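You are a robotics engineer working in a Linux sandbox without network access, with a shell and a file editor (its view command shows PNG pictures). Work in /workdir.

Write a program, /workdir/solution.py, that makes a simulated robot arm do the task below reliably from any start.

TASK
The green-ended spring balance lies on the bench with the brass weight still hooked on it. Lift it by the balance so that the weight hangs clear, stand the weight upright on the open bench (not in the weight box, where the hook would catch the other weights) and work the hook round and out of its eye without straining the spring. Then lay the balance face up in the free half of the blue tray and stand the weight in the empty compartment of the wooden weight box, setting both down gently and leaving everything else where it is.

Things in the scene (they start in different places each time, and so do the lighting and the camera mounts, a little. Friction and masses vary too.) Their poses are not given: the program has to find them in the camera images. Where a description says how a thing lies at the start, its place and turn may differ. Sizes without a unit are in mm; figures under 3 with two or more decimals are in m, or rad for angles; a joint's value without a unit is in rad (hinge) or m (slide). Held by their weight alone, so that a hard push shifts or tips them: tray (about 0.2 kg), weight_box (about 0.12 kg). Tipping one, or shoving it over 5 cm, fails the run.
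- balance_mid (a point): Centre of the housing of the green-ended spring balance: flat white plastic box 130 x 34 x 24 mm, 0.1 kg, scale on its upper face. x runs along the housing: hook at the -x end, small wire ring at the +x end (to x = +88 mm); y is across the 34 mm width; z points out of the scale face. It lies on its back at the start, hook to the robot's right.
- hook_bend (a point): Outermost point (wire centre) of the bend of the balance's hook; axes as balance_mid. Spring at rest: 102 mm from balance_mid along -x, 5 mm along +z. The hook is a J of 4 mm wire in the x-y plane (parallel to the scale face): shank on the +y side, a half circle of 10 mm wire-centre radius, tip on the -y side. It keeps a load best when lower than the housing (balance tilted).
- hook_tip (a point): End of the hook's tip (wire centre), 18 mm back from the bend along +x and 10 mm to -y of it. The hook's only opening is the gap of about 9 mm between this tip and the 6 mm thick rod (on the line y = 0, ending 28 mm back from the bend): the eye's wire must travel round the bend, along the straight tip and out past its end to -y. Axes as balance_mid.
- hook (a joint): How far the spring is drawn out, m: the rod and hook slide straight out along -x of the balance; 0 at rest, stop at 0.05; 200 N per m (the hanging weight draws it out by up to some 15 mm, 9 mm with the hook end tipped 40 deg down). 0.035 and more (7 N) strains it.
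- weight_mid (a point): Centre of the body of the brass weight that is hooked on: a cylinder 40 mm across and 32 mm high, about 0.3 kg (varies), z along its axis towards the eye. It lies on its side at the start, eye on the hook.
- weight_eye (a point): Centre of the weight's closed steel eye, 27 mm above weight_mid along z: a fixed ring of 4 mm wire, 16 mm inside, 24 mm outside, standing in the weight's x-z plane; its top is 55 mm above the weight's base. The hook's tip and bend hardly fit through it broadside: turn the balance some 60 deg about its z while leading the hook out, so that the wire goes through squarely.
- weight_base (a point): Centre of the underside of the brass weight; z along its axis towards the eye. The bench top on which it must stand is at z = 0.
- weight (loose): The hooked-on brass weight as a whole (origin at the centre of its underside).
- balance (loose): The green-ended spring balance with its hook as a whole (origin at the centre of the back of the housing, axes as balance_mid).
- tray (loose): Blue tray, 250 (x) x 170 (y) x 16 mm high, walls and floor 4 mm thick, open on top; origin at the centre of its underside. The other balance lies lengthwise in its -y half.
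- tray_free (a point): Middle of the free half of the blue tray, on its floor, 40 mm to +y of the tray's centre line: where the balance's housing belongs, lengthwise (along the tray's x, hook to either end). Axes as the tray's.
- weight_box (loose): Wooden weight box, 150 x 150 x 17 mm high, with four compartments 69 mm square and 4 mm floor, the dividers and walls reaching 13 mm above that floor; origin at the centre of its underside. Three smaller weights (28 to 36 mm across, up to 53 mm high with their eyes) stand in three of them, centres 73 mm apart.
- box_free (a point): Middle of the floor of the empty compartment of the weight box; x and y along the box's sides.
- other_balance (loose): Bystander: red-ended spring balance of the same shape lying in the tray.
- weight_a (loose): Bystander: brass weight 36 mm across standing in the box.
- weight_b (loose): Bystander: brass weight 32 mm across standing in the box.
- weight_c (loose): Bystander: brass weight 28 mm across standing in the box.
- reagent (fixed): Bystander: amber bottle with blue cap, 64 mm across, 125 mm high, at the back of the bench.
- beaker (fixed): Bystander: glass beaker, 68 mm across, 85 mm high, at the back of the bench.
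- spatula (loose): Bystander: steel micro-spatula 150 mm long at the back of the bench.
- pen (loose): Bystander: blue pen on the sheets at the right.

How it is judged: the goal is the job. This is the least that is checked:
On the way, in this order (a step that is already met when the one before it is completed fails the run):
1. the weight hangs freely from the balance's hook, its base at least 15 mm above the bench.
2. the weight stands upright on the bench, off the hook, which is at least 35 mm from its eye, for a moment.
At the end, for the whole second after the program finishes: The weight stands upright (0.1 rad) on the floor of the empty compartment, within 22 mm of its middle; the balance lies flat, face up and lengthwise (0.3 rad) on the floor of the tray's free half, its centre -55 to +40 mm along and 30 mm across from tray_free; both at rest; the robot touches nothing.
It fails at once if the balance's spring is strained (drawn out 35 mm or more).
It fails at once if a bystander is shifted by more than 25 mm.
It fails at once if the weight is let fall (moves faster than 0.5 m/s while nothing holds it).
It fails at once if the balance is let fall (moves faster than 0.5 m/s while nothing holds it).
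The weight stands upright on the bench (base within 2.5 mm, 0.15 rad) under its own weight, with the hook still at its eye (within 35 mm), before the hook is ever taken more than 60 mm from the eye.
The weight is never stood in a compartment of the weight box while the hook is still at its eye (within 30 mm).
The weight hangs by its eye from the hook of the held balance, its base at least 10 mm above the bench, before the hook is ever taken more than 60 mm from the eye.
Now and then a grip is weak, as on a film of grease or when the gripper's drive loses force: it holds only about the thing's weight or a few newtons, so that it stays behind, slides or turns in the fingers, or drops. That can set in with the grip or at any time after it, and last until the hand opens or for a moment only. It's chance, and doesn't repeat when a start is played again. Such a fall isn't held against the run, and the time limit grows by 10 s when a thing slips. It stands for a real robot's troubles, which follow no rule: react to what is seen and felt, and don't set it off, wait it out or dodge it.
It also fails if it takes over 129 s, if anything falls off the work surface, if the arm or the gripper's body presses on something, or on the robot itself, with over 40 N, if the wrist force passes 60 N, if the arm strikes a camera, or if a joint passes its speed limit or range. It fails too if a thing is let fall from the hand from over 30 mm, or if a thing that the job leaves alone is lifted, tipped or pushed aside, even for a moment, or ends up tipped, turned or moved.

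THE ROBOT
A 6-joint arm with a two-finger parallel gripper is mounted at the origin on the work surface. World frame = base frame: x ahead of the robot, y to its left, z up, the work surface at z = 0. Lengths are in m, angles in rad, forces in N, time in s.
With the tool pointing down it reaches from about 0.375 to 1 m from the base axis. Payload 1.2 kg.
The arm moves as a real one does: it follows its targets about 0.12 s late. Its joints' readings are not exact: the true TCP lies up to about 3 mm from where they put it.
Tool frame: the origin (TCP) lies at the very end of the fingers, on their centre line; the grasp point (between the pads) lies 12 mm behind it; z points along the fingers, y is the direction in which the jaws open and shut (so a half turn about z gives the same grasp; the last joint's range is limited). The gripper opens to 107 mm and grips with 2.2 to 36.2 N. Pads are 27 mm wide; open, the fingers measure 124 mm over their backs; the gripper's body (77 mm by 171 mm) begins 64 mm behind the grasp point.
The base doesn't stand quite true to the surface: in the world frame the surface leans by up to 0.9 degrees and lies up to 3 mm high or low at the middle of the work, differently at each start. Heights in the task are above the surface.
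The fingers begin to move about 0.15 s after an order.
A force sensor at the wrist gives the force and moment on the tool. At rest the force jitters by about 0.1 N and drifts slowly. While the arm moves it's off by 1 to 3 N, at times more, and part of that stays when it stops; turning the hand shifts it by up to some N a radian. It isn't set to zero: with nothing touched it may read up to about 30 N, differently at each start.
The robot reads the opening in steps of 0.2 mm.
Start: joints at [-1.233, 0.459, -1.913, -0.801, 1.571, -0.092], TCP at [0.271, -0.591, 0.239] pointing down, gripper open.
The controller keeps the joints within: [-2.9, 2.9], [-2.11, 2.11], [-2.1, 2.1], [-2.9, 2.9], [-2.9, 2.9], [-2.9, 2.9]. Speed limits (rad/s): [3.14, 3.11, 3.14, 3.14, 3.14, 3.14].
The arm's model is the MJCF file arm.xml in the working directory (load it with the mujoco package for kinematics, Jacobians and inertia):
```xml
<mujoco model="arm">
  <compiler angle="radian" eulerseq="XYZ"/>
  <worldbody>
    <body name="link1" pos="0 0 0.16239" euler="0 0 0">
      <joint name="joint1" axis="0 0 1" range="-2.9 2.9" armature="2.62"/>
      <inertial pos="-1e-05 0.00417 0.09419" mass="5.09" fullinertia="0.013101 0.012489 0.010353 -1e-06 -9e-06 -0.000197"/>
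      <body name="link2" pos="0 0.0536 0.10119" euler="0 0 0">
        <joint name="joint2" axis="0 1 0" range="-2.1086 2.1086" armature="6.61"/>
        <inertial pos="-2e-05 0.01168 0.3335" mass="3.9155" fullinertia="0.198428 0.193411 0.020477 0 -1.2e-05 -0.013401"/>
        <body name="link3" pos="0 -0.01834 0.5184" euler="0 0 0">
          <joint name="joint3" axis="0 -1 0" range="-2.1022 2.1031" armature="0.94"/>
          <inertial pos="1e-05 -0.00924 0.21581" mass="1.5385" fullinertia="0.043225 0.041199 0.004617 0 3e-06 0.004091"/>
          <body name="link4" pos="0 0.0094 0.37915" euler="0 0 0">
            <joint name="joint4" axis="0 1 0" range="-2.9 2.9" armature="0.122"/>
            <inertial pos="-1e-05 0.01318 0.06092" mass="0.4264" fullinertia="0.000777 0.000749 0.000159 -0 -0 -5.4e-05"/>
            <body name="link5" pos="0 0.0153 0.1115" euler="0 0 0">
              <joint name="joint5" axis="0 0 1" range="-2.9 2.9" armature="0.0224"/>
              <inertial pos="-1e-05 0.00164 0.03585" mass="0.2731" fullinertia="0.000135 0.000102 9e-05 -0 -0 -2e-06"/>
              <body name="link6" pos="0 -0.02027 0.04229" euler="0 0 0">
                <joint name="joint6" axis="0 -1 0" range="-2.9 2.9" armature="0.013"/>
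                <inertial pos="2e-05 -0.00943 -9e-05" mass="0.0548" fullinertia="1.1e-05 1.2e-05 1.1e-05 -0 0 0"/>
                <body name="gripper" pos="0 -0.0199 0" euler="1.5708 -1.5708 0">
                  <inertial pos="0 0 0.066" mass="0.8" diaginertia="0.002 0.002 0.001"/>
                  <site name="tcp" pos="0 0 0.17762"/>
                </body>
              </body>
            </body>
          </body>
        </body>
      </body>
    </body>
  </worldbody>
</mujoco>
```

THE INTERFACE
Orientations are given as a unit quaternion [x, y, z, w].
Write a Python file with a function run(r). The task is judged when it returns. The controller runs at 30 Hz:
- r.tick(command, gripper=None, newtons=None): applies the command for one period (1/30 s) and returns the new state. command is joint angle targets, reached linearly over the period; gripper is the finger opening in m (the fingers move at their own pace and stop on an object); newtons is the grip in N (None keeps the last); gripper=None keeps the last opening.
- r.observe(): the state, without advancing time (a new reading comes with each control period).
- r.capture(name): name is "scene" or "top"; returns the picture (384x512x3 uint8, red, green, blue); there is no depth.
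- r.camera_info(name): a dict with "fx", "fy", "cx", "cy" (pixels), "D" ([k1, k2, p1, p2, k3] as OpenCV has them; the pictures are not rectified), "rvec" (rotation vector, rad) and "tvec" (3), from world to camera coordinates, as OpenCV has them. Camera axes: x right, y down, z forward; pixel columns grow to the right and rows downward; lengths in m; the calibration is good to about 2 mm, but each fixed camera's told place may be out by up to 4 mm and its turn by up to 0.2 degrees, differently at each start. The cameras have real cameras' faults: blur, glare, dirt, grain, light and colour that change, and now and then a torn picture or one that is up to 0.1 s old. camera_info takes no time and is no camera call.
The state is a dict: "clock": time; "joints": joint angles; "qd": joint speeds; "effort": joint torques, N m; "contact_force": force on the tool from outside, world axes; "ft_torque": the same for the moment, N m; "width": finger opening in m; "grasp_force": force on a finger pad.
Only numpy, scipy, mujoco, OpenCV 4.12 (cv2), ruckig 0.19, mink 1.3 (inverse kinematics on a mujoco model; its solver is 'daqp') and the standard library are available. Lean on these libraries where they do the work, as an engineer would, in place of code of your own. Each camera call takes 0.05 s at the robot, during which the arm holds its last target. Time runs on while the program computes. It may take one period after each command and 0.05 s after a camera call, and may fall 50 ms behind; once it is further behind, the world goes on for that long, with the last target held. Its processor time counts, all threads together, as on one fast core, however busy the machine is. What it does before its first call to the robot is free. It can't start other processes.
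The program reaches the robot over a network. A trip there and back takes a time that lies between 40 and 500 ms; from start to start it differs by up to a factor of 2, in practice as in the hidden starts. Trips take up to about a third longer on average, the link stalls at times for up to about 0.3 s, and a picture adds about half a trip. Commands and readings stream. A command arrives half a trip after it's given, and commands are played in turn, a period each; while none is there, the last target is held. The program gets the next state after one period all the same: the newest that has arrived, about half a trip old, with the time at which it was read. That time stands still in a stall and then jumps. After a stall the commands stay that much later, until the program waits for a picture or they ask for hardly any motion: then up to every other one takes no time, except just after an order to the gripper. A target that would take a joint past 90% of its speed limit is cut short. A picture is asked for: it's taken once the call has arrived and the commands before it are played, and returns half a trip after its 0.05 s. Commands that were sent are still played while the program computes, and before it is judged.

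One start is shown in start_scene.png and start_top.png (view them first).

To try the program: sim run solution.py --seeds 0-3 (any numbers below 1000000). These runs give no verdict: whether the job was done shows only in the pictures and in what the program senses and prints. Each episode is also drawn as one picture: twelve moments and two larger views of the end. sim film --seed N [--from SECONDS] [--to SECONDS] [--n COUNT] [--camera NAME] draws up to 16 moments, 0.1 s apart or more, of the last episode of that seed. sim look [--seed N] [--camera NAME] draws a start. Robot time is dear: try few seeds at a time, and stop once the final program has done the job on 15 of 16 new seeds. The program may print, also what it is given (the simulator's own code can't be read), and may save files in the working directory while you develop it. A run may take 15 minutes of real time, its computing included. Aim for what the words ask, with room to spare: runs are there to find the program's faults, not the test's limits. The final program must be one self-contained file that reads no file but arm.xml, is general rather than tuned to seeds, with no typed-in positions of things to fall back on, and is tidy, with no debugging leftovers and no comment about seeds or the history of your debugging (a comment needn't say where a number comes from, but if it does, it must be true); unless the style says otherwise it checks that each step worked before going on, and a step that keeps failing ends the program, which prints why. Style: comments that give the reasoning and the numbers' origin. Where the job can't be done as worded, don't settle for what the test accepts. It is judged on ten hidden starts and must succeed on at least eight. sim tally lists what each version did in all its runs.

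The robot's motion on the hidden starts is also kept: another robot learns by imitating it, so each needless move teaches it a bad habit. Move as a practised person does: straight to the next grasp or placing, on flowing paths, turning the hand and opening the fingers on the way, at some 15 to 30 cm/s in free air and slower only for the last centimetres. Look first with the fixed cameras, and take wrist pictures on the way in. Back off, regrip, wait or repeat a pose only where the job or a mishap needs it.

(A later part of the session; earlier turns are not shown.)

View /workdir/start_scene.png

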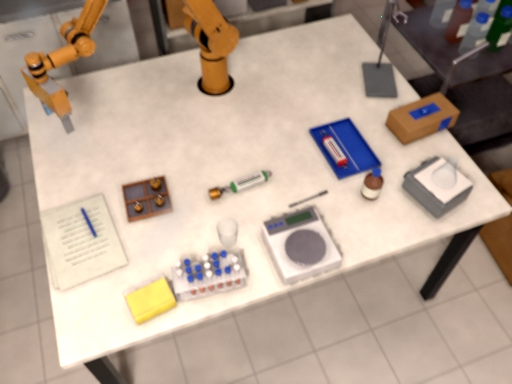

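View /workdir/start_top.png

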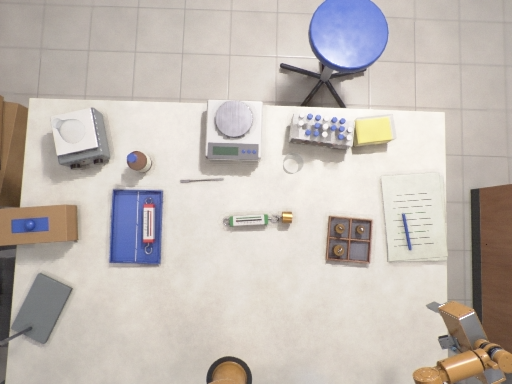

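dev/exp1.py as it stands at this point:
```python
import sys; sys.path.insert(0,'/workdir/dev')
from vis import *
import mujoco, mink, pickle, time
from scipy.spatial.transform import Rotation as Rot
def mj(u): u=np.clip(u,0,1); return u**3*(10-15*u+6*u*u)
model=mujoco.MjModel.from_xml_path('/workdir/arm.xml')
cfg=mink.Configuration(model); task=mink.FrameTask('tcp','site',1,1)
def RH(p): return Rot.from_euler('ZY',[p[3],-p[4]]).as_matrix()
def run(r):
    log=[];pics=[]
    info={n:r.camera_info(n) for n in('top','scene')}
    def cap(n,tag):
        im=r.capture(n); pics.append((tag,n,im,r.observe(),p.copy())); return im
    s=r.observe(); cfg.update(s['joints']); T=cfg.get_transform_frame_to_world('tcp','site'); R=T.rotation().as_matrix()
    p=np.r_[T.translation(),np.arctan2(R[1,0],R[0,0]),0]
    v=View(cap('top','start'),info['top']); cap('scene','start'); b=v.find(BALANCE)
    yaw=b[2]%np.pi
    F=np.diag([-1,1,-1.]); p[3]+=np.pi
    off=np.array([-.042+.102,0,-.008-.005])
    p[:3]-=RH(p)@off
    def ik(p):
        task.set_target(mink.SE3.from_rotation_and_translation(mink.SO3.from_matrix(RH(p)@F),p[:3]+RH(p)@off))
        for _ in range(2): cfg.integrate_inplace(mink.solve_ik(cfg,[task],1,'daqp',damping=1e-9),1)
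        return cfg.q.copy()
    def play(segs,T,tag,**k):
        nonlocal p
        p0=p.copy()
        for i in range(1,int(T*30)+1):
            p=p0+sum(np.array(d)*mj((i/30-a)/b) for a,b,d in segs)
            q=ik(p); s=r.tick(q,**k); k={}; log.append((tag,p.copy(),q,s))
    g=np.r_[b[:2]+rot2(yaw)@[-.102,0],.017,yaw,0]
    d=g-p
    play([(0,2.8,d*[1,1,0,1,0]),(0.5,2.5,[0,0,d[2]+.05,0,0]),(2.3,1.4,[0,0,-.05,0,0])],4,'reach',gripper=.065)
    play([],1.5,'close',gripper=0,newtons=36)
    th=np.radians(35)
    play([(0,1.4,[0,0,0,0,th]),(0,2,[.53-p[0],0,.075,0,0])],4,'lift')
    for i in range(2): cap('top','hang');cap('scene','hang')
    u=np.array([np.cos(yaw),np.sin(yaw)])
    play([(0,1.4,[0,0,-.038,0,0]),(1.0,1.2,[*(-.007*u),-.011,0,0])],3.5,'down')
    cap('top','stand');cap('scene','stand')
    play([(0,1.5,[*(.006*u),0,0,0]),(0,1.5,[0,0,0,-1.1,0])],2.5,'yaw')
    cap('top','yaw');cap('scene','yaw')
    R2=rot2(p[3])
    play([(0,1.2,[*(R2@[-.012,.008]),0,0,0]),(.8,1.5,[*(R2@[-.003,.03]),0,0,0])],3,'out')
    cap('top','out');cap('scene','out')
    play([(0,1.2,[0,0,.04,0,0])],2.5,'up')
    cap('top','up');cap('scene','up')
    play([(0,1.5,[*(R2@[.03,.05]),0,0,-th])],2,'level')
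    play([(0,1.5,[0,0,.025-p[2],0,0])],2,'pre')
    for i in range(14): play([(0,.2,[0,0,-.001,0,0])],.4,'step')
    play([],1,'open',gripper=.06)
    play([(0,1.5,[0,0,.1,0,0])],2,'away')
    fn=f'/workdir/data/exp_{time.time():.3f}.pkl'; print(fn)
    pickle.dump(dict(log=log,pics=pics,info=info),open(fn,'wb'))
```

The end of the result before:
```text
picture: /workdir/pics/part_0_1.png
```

```bash
cd /workdir; python - <<'E'
s=open('dev/exp1.py').read()
s=s.replace("    for i in range(14): play([(0,.2,[0,0,-.001,0,0])],.4,'step')\n","""    fn=f'/workdir/data/exp_{time.time():.3f}.pkl'; print(fn)
    pickle.dump(dict(log=log,pics=pics,info=info),open(fn,'wb'))
    f0=log[-1][3]['contact_force'][2]
    for i in range(22):
        play([(0,.1,[0,0,-.0007,0,0])],.6,'step')
        if log[-1][3]['contact_force'][2]-f0>12: break
""").replace("""    fn=f'/workdir/data/exp_{time.time():.3f}.pkl'; print(fn)
    pickle.dump(dict(log=log,pics=pics,info=info),open(fn,'wb'))
""","""    fn=f'/workdir/data/exp_{int(b[0]*1000)}.pkl'; print(fn)
    pickle.dump(dict(log=log,pics=pics,info=info),open(fn,'wb'))
""").replace("R2@[.03,.05]","R2@[-.06,.07]")
open('dev/exp1.py','w').write(s)
E
sim run dev/exp1.py --seeds 6-7; python -c "import matplotlib"
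```

```text
seed 6: stopped at 4.32 s: the force at the wrist passed 60 N (4.32 s)
  peaks (forces smoothed over 0.04 s; joint_speed as a share of its limit): {'wrist_N': 61.9, 'joint_speed': 0.3}
seed 7: stopped at 4.90 s: the force at the wrist passed 60 N (4.9 s)
  peaks (forces smoothed over 0.04 s; joint_speed as a share of its limit): {'wrist_N': 60.55, 'joint_speed': 0.3}
seed 6 drawn, picture: /workdir/pics/film_11_6.png
seed 7 drawn, picture: /workdir/pics/film_11_7.png
2 run
Traceback (most recent call last):
  File "<string>", line 1, in <module>
    import matplotlib
ModuleNotFoundError: No module named 'matplotlib'
```

View /workdir/pics/film_11_6.png

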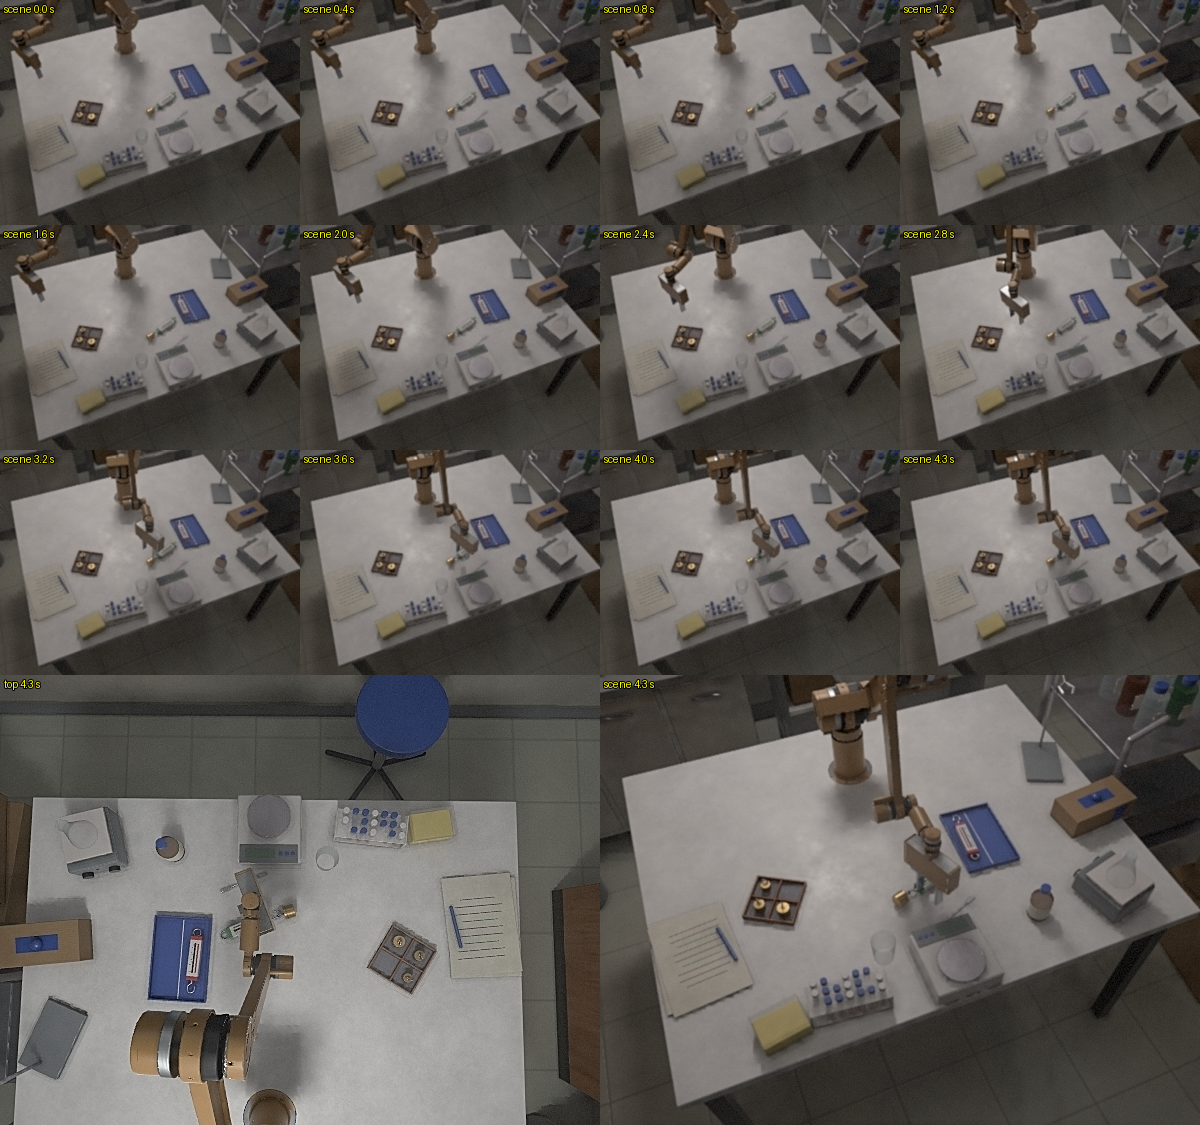

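```bash
cd /workdir; cat > dev/logr.py <<'E'
import pickle,time,numpy as np
class Log:
    """Wraps the robot and streams everything to a file."""
    def __init__(s,r):
        s.r=r; s.info={n:r.camera_info(n) for n in('top','scene')}
        s.fn='/workdir/data/log_%05d.pkl'%(int(abs(s.info['top']['tvec'][0])*1e7)%100000); print(s.fn)
        s.f=open(s.fn,'wb',buffering=0); s.w('info',s.info)
    def w(s,*a): s.f.write(pickle.dumps(a))
    def tick(s,q,gripper=None,newtons=None):
        st=s.r.tick(q,gripper=gripper,newtons=newtons); s.w('tick',np.array(q),gripper,newtons,st); return st
    def observe(s): return s.r.observe()
    def camera_info(s,n): return s.r.camera_info(n)
    def capture(s,n):
        im=s.r.capture(n); s.w('pic',n,im,s.r.observe()); return im
def load(fn):
    out=[]
    with open(fn,'rb') as f:
        try:
            while 1: out.append(pickle.load(f))
        except Exception: pass
    return out
E
cat > dev/plot.py <<'E'
import sys,cv2,numpy as np,mujoco
from logr import load
m=mujoco.MjModel.from_xml_path('/workdir/arm.xml');d=mujoco.MjData(m)
def fk(q): d.qpos[:]=q; mujoco.mj_kinematics(m,d); return d.site_xpos[0].copy(),d.site_xmat[0].reshape(3,3).copy()
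def plot(t,panels,fn,W=1600,H=220):
    ims=[]
    for name,Y in panels:
        Y=np.asarray(Y,float).reshape(len(t),-1); im=np.full((H,W,3),255,np.uint8); lo,hi=Y.min(),Y.max()+1e-9
        X=lambda t_:70+(t_-t[0])/(t[-1]-t[0])*(W-80); V=lambda y:H-15-(y-lo)/(hi-lo)*(H-30)
        for s in range(int(np.ceil(t[0])),int(t[-1])+1):
            cv2.line(im,(int(X(s)),0),(int(X(s)),H),(230,230,230)); cv2.putText(im,str(s),(int(X(s)),H-2),0,.35,(0,0,0))
        for y in np.linspace(lo,hi,6):
            cv2.line(im,(70,int(V(y))),(W,int(V(y))),(230,230,230)); cv2.putText(im,'%.4g'%y,(2,int(V(y))+4),0,.4,(0,0,0))
        for k,y in enumerate(Y.T): cv2.polylines(im,[np.c_[X(t),V(y)].astype(np.int32)],0,[(0,0,220),(0,150,0),(220,0,0),(0,0,0),(200,0,200),(0,160,200)][k],1,cv2.LINE_AA)
        cv2.putText(im,name,(80,14),0,.5,(0,0,0)); ims.append(im)
    cv2.imwrite('/workdir/pics/'+fn,np.vstack(ims))
def series(fn):
    L=[e for e in load(fn) if e[0]=='tick']; S={k:np.array([e[4][k] for e in L]) for k in L[0][4]}
    S['cmd']=np.array([fk(e[1])[0] for e in L]); S['p']=np.array([fk(q)[0] for q in S['joints']]); S['R']=np.array([fk(q)[1] for q in S['joints']]); return S
if __name__=='__main__':
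    S=series(sys.argv[1]); t=S['clock']; a,b=map(float,sys.argv[2:4]) if len(sys.argv)>3 else (0,999); k=(t>=a)&(t<=b)
    S={n:v[k] for n,v in S.items()}
    plot(S['clock'],[('z',np.c_[S['cmd'][:,2],S['p'][:,2]]*1e3),('xy',(S['p'][:,:2]-S['p'][-1,:2])*1e3),('F',S['contact_force']-S['contact_force'][0]),('T',S['ft_torque']-S['ft_torque'][0]),('width, grip',np.c_[S['width']*1e3,S['grasp_force']]),('effort',(S['effort']-S['effort'][0])[:,3:])],'a.png')
E
sed -i 's/^def run(r):/def run(r):\n    from logr import Log; r=Log(r)/' dev/exp1.py; sim run dev/exp1.py --seeds 6; cd dev; python - <<'E'
from plot import *
import glob
np.set_printoptions(precision=1,suppress=True,linewidth=200)
S=series(glob.glob('../data/log_*')[0])
for i in range(len(S['clock'])):
  if i%4==0 or i>len(S['clock'])-25: print(i,round(S['clock'][i],2),S['cmd'][i]*1e3,S['p'][i]*1e3,S['contact_force'][i],S['width'][i])
E
```

```text
seed 6: stopped at 4.38 s: the force at the wrist passed 60 N (4.38 s, 0.05 s of it while the program computed)
  peaks (forces smoothed over 0.04 s; joint_speed as a share of its limit): {'wrist_N': 61.9, 'joint_speed': 0.3}
  printed:
    /workdir/data/log_17415.pkl
seed 6 drawn, picture: /workdir/pics/film_12_6.png
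1 run
0 0.72 [ 270.7 -590.6  237.9] [ 270.7 -590.6  237.9] [-4.3 11.2  1.3] 0.10666400000000001
4 0.85 [ 271.3 -589.4  237.9] [ 270.7 -590.6  237.8] [-4.3 11.2  1.2] 0.10666400000000001
8 0.95 [ 273.8 -584.1  237.9] [ 270.7 -590.6  237.9] [-4.3 11.2  1.2] 0.10666400000000001
12 0.95 [ 279.3 -572.6  237.9] [ 270.7 -590.6  237.9] [-4.3 11.2  1.2] 0.10666400000000001
16 1.25 [ 288.4 -553.5  237.8] [ 271.  -589.5  237.2] [-4.5 11.   1.6] 0.072436
20 1.38 [ 301.4 -526.3  237. ] [ 271.3 -589.1  237.5] [-4.5 10.9  1.6] 0.065471
24 1.52 [ 318.1 -491.2  234.3] [ 273.7 -584.   237.4] [-4.4 10.3  1.8] 0.065073
28 1.66 [ 347.  -460.7  235.6] [ 279.1 -572.7  237.5] [-5.3 10.5  1.5] 0.065073
32 1.78 [ 384.5 -426.9  236.6] [ 286.9 -556.7  237.7] [-5.3 11.3  0.9] 0.065073
36 1.92 [ 426.2 -384.9  233.8] [ 300.2 -529.2  237.2] [-4.5 11.4  1.1] 0.065073
40 2.06 [ 469.4 -334.7  225.8] [ 317.9 -493.4  235. ] [-5.7 11.4  0.9] 0.065073
44 2.18 [ 510.7 -277.9  211.9] [ 344.2 -465.2  237. ] [-3.6 10.2  1.1] 0.065073
48 2.33 [ 546.5 -217.6  192.4] [ 384.  -431.1  239.3] [-4.8 10.5  0.9] 0.065073
52 2.44 [ 574.3 -158.1  169.2] [ 420.1 -395.3  238. ] [-5.2 10.   1.6] 0.065073
56 2.58 [ 593.4 -103.7  144.8] [ 466.  -343.4  231. ] [-4.2 10.2  2.8] 0.065073
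60 2.7 [605.  -57.6 121.5] [ 502.7 -294.8  219.9] [-4.3 12.   1.2] 0.065073
64 2.84 [611.  -21.4 101.2] [ 542.4 -231.3  200.6] [-4.8 10.5  2. ] 0.065073
68 2.98 [613.7   4.6  84.6] [ 571.9 -171.2  177.9] [-5.6 10.6  0.8] 0.065073
72 3.12 [614.7  21.2  71.6] [ 593.7 -111.9  151.8] [-4.1 12.4  2.1] 0.065073
76 3.26 [615.1  30.   60.5] [606.8 -61.6 126.6] [-4.5 11.8  2.3] 0.065073
80 3.38 [615.3  33.1  50. ] [612.6 -28.5 108.2] [-4.7 12.1  1.6] 0.065073
83 3.49 [615.3  33.4  42.4] [615.6  -3.2  92.6] [-4.4 11.8  0.7] 0.065073
84 3.52 [615.3  33.4  39.8] [616.1   2.7  88.8] [-3.4 11.  -0.5] 0.065073
85 3.55 [615.3  33.4  37.3] [616.4   6.6  86. ] [-4.5 10.5  0.2] 0.065073
86 3.58 [615.3  33.4  34.8] [616.7  11.3  82.5] [-4.9 11.1  1.6] 0.065073
87 3.62 [615.2  33.4  32.3] [617.   15.5  79.1] [-4.8 11.3  1.6] 0.065073
88 3.66 [615.2  33.4  29.8] [617.2  19.8  75.1] [-5.2 11.4  1.2] 0.065073
89 3.69 [615.1  33.4  27.3] [617.4  22.7  72. ] [-5.1 11.7  1.2] 0.065073
90 3.71 [615.   33.4  24.8] [617.4  24.   70.5] [-4.8 11.5  1.2] 0.065073
91 3.73 [614.9  33.3  22.3] [617.5  25.7  68.3] [-4.3 11.2  1.1] 0.065073
92 3.78 [614.8  33.3  19.9] [617.6  28.4  64. ] [-5.  11.8  1.4] 0.065073
93 3.82 [614.7  33.3  17.6] [617.7  29.8  61.2] [-4.4 10.8  1.3] 0.065073
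94 3.86 [614.6  33.3  15.3] [617.7  31.   57.7] [-4.6 11.7  0.9] 0.065073
95 3.88 [614.4  33.3  13.2] [617.8  31.5  55.7] [-4.6 11.7  1.2] 0.065073
96 3.91 [614.3  33.3  11.1] [617.8  31.9  53.7] [-4.6 12.   0.9] 0.065073
97 3.95 [614.2  33.3   9.3] [617.8  32.3  50.3] [-3.7 11.6  0.8] 0.065073
98 3.98 [614.1  33.3   7.5] [617.8  32.5  47.7] [-4.7 11.5  1. ] 0.065073
99 4.02 [613.9  33.3   6. ] [617.8  32.6  45. ] [-4.5 10.9  1.2] 0.065073
100 4.05 [613.8  33.3   4.6] [617.8  32.7  42.4] [-4.6 11.2  1.6] 0.065073
101 4.09 [613.7  33.3   3.4] [617.7  32.7  39.2] [-4.6 10.6  1. ] 0.065073
102 4.12 [613.6  33.3   2.3] [617.7  32.7  36.6] [-4.8 10.9  0.7] 0.065073
103 4.16 [613.6  33.3   1.5] [617.6  32.8  34.1] [-4.3 11.3  1.1] 0.065073
104 4.19 [613.5  33.3   0.8] [617.6  32.8  31.5] [-3.8 12.   1.4] 0.065073
105 4.22 [613.5  33.3   0.3] [617.5  32.8  29. ] [-4.  11.1  1.8] 0.065073
106 4.23 [613.4  33.3  -0.1] [617.5  32.9  28.3] [-4.3 11.4  1.4] 0.065073
```

```bash
cd /workdir/dev; cat > kin.py <<'E'
import mujoco, mink, numpy as np
from scipy.spatial.transform import Rotation as Rot
np.set_printoptions(precision=2,suppress=True,linewidth=200)
model=mujoco.MjModel.from_xml_path('/workdir/arm.xml')
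cfg=mink.Configuration(model); task=mink.FrameTask('tcp','site',1,1)
def RH(y,t): return Rot.from_euler('ZY',[y,-t]).as_matrix()
def mj(u): u=np.clip(u,0,1); return u**3*(10-15*u+6*u*u)
def ik(p,R,q0,n=30):
    cfg.update(np.array(q0,float)); task.set_target(mink.SE3.from_rotation_and_translation(mink.SO3.from_matrix(R),np.array(p,float)))
    for _ in range(n): cfg.integrate_inplace(mink.solve_ik(cfg,[task],1,'daqp',damping=1e-3),1)
    return cfg.q.copy(),np.linalg.norm(task.compute_error(cfg))
if __name__=='__main__':
  for r in(.33,.375,.45,.55,.62,.66,.7,.73,.78,.82):
    for z,y,t in((.008,1.57,0),(.08,1.57,0),(.07,1.57,.6),(.07,.3,.6),(.02,0,.35)):
        q,e=ik([r,0,z],RH(y,t)@np.diag([1,-1,-1.]),[0,.9,-1.5,2.3,-1.57,0]); print(r,z,y,t,q,'%.3f'%e)
  q0=np.array([-1.233,0.459,-1.913,-0.801,1.571,-0.092])
  for tgt in([.4,.1],[.65,.1],[.55,-.1]):
    q1,_=ik([*tgt,.07],RH(1.57,0)@np.diag([1,-1,-1.]),[0,.9,-1.5,2.3,-1.57,0]); print(q1)
    for u in np.linspace(0,1,11):
        cfg.update(q0+u*(q1-q0)); print('  ',round(u,1),cfg.data.site_xpos[0],cfg.data.xpos[4],cfg.data.xpos[7])
E
python kin.py
```

```text
0.33 0.008 1.57 0 [-0.18  0.87 -2.05  1.79 -1.57  1.39] 0.000
0.33 0.08 1.57 0 [-0.18  0.72 -2.05  1.94 -1.57  1.39] 0.000
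0.33 0.07 1.57 0.6 [-0.53  0.94 -2.01  2.1  -2.08  0.96] 0.000
0.33 0.07 0.3 0.6 [-0.38  0.62 -2.1   1.53 -1.93  2.54] 0.108
0.33 0.02 0 0.35 [ 0.22  0.76 -2.1   1.53 -1.47 -2.9 ] 0.135
0.375 0.008 1.57 0 [-0.16  0.9  -1.93  1.89 -1.57  1.41] 0.000
0.375 0.08 1.57 0 [-0.16  0.76 -1.93  2.02 -1.57  1.41] 0.000
0.375 0.07 1.57 0.6 [-0.47  0.95 -1.88  2.18 -2.1   1.02] 0.000
0.375 0.07 0.3 0.6 [-0.34  0.63 -2.1   1.49 -1.91  2.59] 0.066
0.375 0.02 0 0.35 [ 0.22  0.76 -2.1   1.52 -1.47 -2.9 ] 0.129
0.45 0.008 1.57 0 [-0.13  0.96 -1.7   2.05 -1.57  1.44] 0.000
0.45 0.08 1.57 0 [-0.13  0.84 -1.7   2.17 -1.57  1.44] 0.000
0.45 0.07 1.57 0.6 [-0.4   0.99 -1.66  2.31 -2.12  1.1 ] 0.000
0.45 0.07 0.3 0.6 [-0.29  0.65 -2.09  1.45 -1.89  2.64] 0.000
0.45 0.02 0 0.35 [ 0.2   0.8  -1.96  1.62 -1.47 -2.9 ] 0.142
0.55 0.008 1.57 0 [-0.11  1.07 -1.37  2.28 -1.57  1.46] 0.000
0.55 0.08 1.57 0 [-0.11  0.96 -1.37  2.38 -1.57  1.46] 0.000
0.55 0.07 1.57 0.6 [-0.33  1.09 -1.33  2.51 -2.14  1.18] 0.000
0.55 0.07 0.3 0.6 [-0.22  0.75 -1.81  1.62 -1.86  2.7 ] 0.000
0.55 0.02 0 0.35 [ 0.18  0.89 -1.66  1.82 -1.48 -2.9 ] 0.159
0.62 0.008 1.57 0 [-0.1   1.17 -1.09  2.46 -1.57  1.47] 0.000
0.62 0.08 1.57 0 [-0.1   1.08 -1.09  2.55 -1.57  1.47] 0.000
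0.62 0.07 1.57 0.6 [-0.29  1.19 -1.04  2.67 -2.14  1.22] 0.000
0.62 0.07 0.3 0.6 [-0.19  0.83 -1.59  1.75 -1.84  2.73] 0.000
0.62 0.02 0 0.35 [ 0.17  0.97 -1.43  1.97 -1.48 -2.9 ] 0.170
0.66 0.008 1.57 0 [-0.09  1.25 -0.89  2.57 -1.57  1.48] 0.000
0.66 0.08 1.57 0 [-0.09  1.16 -0.89  2.66 -1.57  1.48] 0.000
0.66 0.07 1.57 0.6 [-0.27  1.27 -0.84  2.78 -2.15  1.24] 0.000
0.66 0.07 0.3 0.6 [-0.18  0.88 -1.46  1.83 -1.83  2.74] 0.000
0.66 0.02 0 0.35 [ 0.16  1.03 -1.28  2.06 -1.48 -2.9 ] 0.175
0.7 0.008 1.57 0 [-0.09  1.34 -0.65  2.72 -1.57  1.49] 0.000
0.7 0.08 1.57 0 [-0.09  1.26 -0.65  2.81 -1.57  1.49] 0.000
0.7 0.07 1.57 0.6 [-0.26  1.36 -0.63  2.9  -2.15  1.26] 0.006
0.7 0.07 0.3 0.6 [-0.17  0.94 -1.32  1.91 -1.83  2.75] 0.000
0.7 0.02 0 0.35 [ 0.15  1.09 -1.12  2.16 -1.49 -2.9 ] 0.180
0.73 0.008 1.57 0 [-0.08  1.46 -0.38  2.88 -1.57  1.49] 0.000
0.73 0.08 1.57 0 [-0.08  1.33 -0.48  2.9  -1.57  1.49] 0.009
0.73 0.07 1.57 0.6 [-0.25  1.37 -0.59  2.9  -2.15  1.28] 0.032
0.73 0.07 0.3 0.6 [-0.16  0.99 -1.2   1.97 -1.82  2.76] 0.000
0.73 0.02 0 0.35 [ 0.15  1.15 -0.98  2.25 -1.49 -2.9 ] 0.184
0.78 0.008 1.57 0 [-0.08  1.48 -0.32  2.9  -1.57  1.49] 0.045
0.78 0.08 1.57 0 [-0.08  1.36 -0.44  2.9  -1.57  1.49] 0.055
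0.78 0.07 1.57 0.6 [-0.23  1.4  -0.54  2.9  -2.16  1.32] 0.076
0.78 0.07 0.3 0.6 [-0.15  1.08 -0.98  2.1  -1.82  2.77] 0.000
0.78 0.02 0 0.35 [ 0.14  1.26 -0.69  2.41 -1.49 -2.9 ] 0.190
0.82 0.008 1.57 0 [-0.08  1.49 -0.3   2.9  -1.57  1.49] 0.083
0.82 0.08 1.57 0 [-0.08  1.37 -0.41  2.9  -1.57  1.49] 0.092
0.82 0.07 1.57 0.6 [-0.22  1.41 -0.5   2.9  -2.16  1.34] 0.111
0.82 0.07 0.3 0.6 [-0.14  1.17 -0.76  2.22 -1.81  2.77] 0.000
0.82 0.02 0 0.35 [ 0.13  1.42 -0.33  2.62 -1.49 -2.9 ] 0.194
[ 0.1   0.82 -1.82  2.08 -1.57  1.67]
   0.0 [ 0.27 -0.59  0.24] [ 0.21 -0.45  0.46] [ 0.27 -0.59  0.42]
   0.1 [ 0.26 -0.52  0.2 ] [ 0.27 -0.43  0.44] [ 0.33 -0.55  0.36]
   0.2 [ 0.25 -0.48  0.19] [ 0.33 -0.4   0.43] [ 0.38 -0.49  0.31]
   0.3 [ 0.25 -0.45  0.21] [ 0.38 -0.35  0.41] [ 0.42 -0.42  0.27]
   0.4 [ 0.3  -0.44  0.23] [ 0.43 -0.31  0.39] [ 0.44 -0.35  0.24]
   0.5 [ 0.37 -0.42  0.22] [ 0.47 -0.25  0.38] [ 0.46 -0.27  0.22]
   0.6 [ 0.44 -0.37  0.19] [ 0.51 -0.19  0.36] [ 0.47 -0.19  0.21]
   0.7 [ 0.5  -0.28  0.14] [ 0.54 -0.12  0.34] [ 0.46 -0.11  0.2 ]
   0.8 [ 0.51 -0.16  0.09] [ 0.55 -0.05  0.32] [ 0.45 -0.04  0.21]
   0.9 [ 0.47 -0.02  0.06] [0.56 0.03 0.31] [0.42 0.03 0.22]
   1.0 [0.4  0.1  0.07] [0.55 0.1  0.29] [0.4  0.1  0.25]
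[ 0.06  1.16 -0.91  2.64 -1.57  1.63]
   0.0 [ 0.27 -0.59  0.24] [ 0.21 -0.45  0.46] [ 0.27 -0.59  0.42]
   0.1 [ 0.27 -0.55  0.2 ] [ 0.28 -0.46  0.45] [ 0.34 -0.58  0.36]
   0.2 [ 0.28 -0.53  0.2 ] [ 0.36 -0.45  0.44] [ 0.41 -0.54  0.32]
   0.3 [ 0.31 -0.52  0.22] [ 0.44 -0.43  0.42] [ 0.47 -0.49  0.28]
   0.4 [ 0.38 -0.52  0.24] [ 0.52 -0.39  0.41] [ 0.53 -0.43  0.26]
   0.5 [ 0.48 -0.51  0.24] [ 0.59 -0.34  0.39] [ 0.58 -0.36  0.24]
   0.6 [ 0.59 -0.45  0.21] [ 0.66 -0.27  0.37] [ 0.61 -0.28  0.22]
   0.7 [ 0.67 -0.35  0.15] [ 0.71 -0.19  0.35] [ 0.64 -0.19  0.22]
   0.8 [ 0.71 -0.21  0.1 ] [ 0.76 -0.11  0.33] [ 0.65 -0.09  0.22]
   0.9 [ 0.7  -0.06  0.07] [ 0.79 -0.01  0.31] [0.65 0.   0.23]
   1.0 [0.65 0.1  0.07] [0.8  0.09 0.29] [0.65 0.1  0.25]
[-0.29  0.99 -1.34  2.39 -1.57  1.28]
   0.0 [ 0.27 -0.59  0.24] [ 0.21 -0.45  0.46] [ 0.27 -0.59  0.42]
   0.1 [ 0.25 -0.55  0.2 ] [ 0.26 -0.45  0.44] [ 0.32 -0.57  0.36]
   0.2 [ 0.23 -0.52  0.2 ] [ 0.31 -0.45  0.43] [ 0.36 -0.54  0.31]
   0.3 [ 0.23 -0.52  0.22] [ 0.37 -0.44  0.42] [ 0.39 -0.5   0.28]
   0.4 [ 0.27 -0.53  0.23] [ 0.42 -0.42  0.4 ] [ 0.43 -0.46  0.25]
   0.5 [ 0.34 -0.54  0.23] [ 0.48 -0.39  0.39] [ 0.46 -0.41  0.23]
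   0.6 [ 0.42 -0.52  0.2 ] [ 0.53 -0.36  0.37] [ 0.48 -0.35  0.22]
   0.7 [ 0.5  -0.46  0.15] [ 0.58 -0.32  0.35] [ 0.51 -0.29  0.21]
   0.8 [ 0.55 -0.36  0.1 ] [ 0.62 -0.27  0.33] [ 0.52 -0.23  0.21]
   0.9 [ 0.56 -0.23  0.06] [ 0.66 -0.22  0.31] [ 0.54 -0.16  0.23]
   1.0 [ 0.55 -0.1   0.07] [ 0.69 -0.16  0.29] [ 0.55 -0.1   0.25]
```

```bash
cd /workdir; python - <<'E'
s=open('dev/exp1.py').read()
s=s.replace("""    d=g-p
    play([(0,2.8,d*[1,1,0,1,0]),(0.5,2.5,[0,0,d[2]+.05,0,0]),(2.3,1.4,[0,0,-.05,0,0])],4,'reach',gripper=.065)
""","""    q0=s['joints']; cfg.update(np.array([0,.9,-1.5,2.3,-1.57,-1.6]))
    for _ in range(20): ik(g+[0,0,.1,0,0])
    for i in range(1,int(4.6*30)):
        t=i/30; p=g+[0,0,.1*(1-mj((t-2.4)/2)),0,0]; q=q0+(ik(p)-q0)*mj(t/3.6); r.tick(q,gripper=.065 if i==1 else None)
""").replace("-.008-.005]","-.004-.005]").replace(".53-p[0]",".50-p[0]")
open('dev/exp1.py','w').write(s)
E
rm data/log_*; sim run dev/exp1.py --seeds 6-7; cd dev; python plot.py ../data/log_17415.pkl
```

View /workdir/pics/a.png

```text
seed 6: ran (37.12 s, 0.06 s of it while the program computed)
  peaks (forces smoothed over 0.04 s; joint_speed as a share of its limit): {'wrist_N': 45.01, 'joint_speed': 0.54}
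  printed:
    /workdir/data/log_17415.pkl
    /workdir/data/exp_551.pkl
    /workdir/data/exp_551.pkl
seed 7: ran (41.0 s, 0.05 s of it while the program computed)
  peaks (forces smoothed over 0.04 s; joint_speed as a share of its limit): {'wrist_N': 39.7, 'joint_speed': 0.54}
  printed:
    /workdir/data/log_59519.pkl
    /workdir/data/exp_552.pkl
    /workdir/data/exp_552.pkl
seed 6 drawn, picture: /workdir/pics/film_14_6.png
seed 7 drawn, picture: /workdir/pics/film_14_7.png
2 run
```

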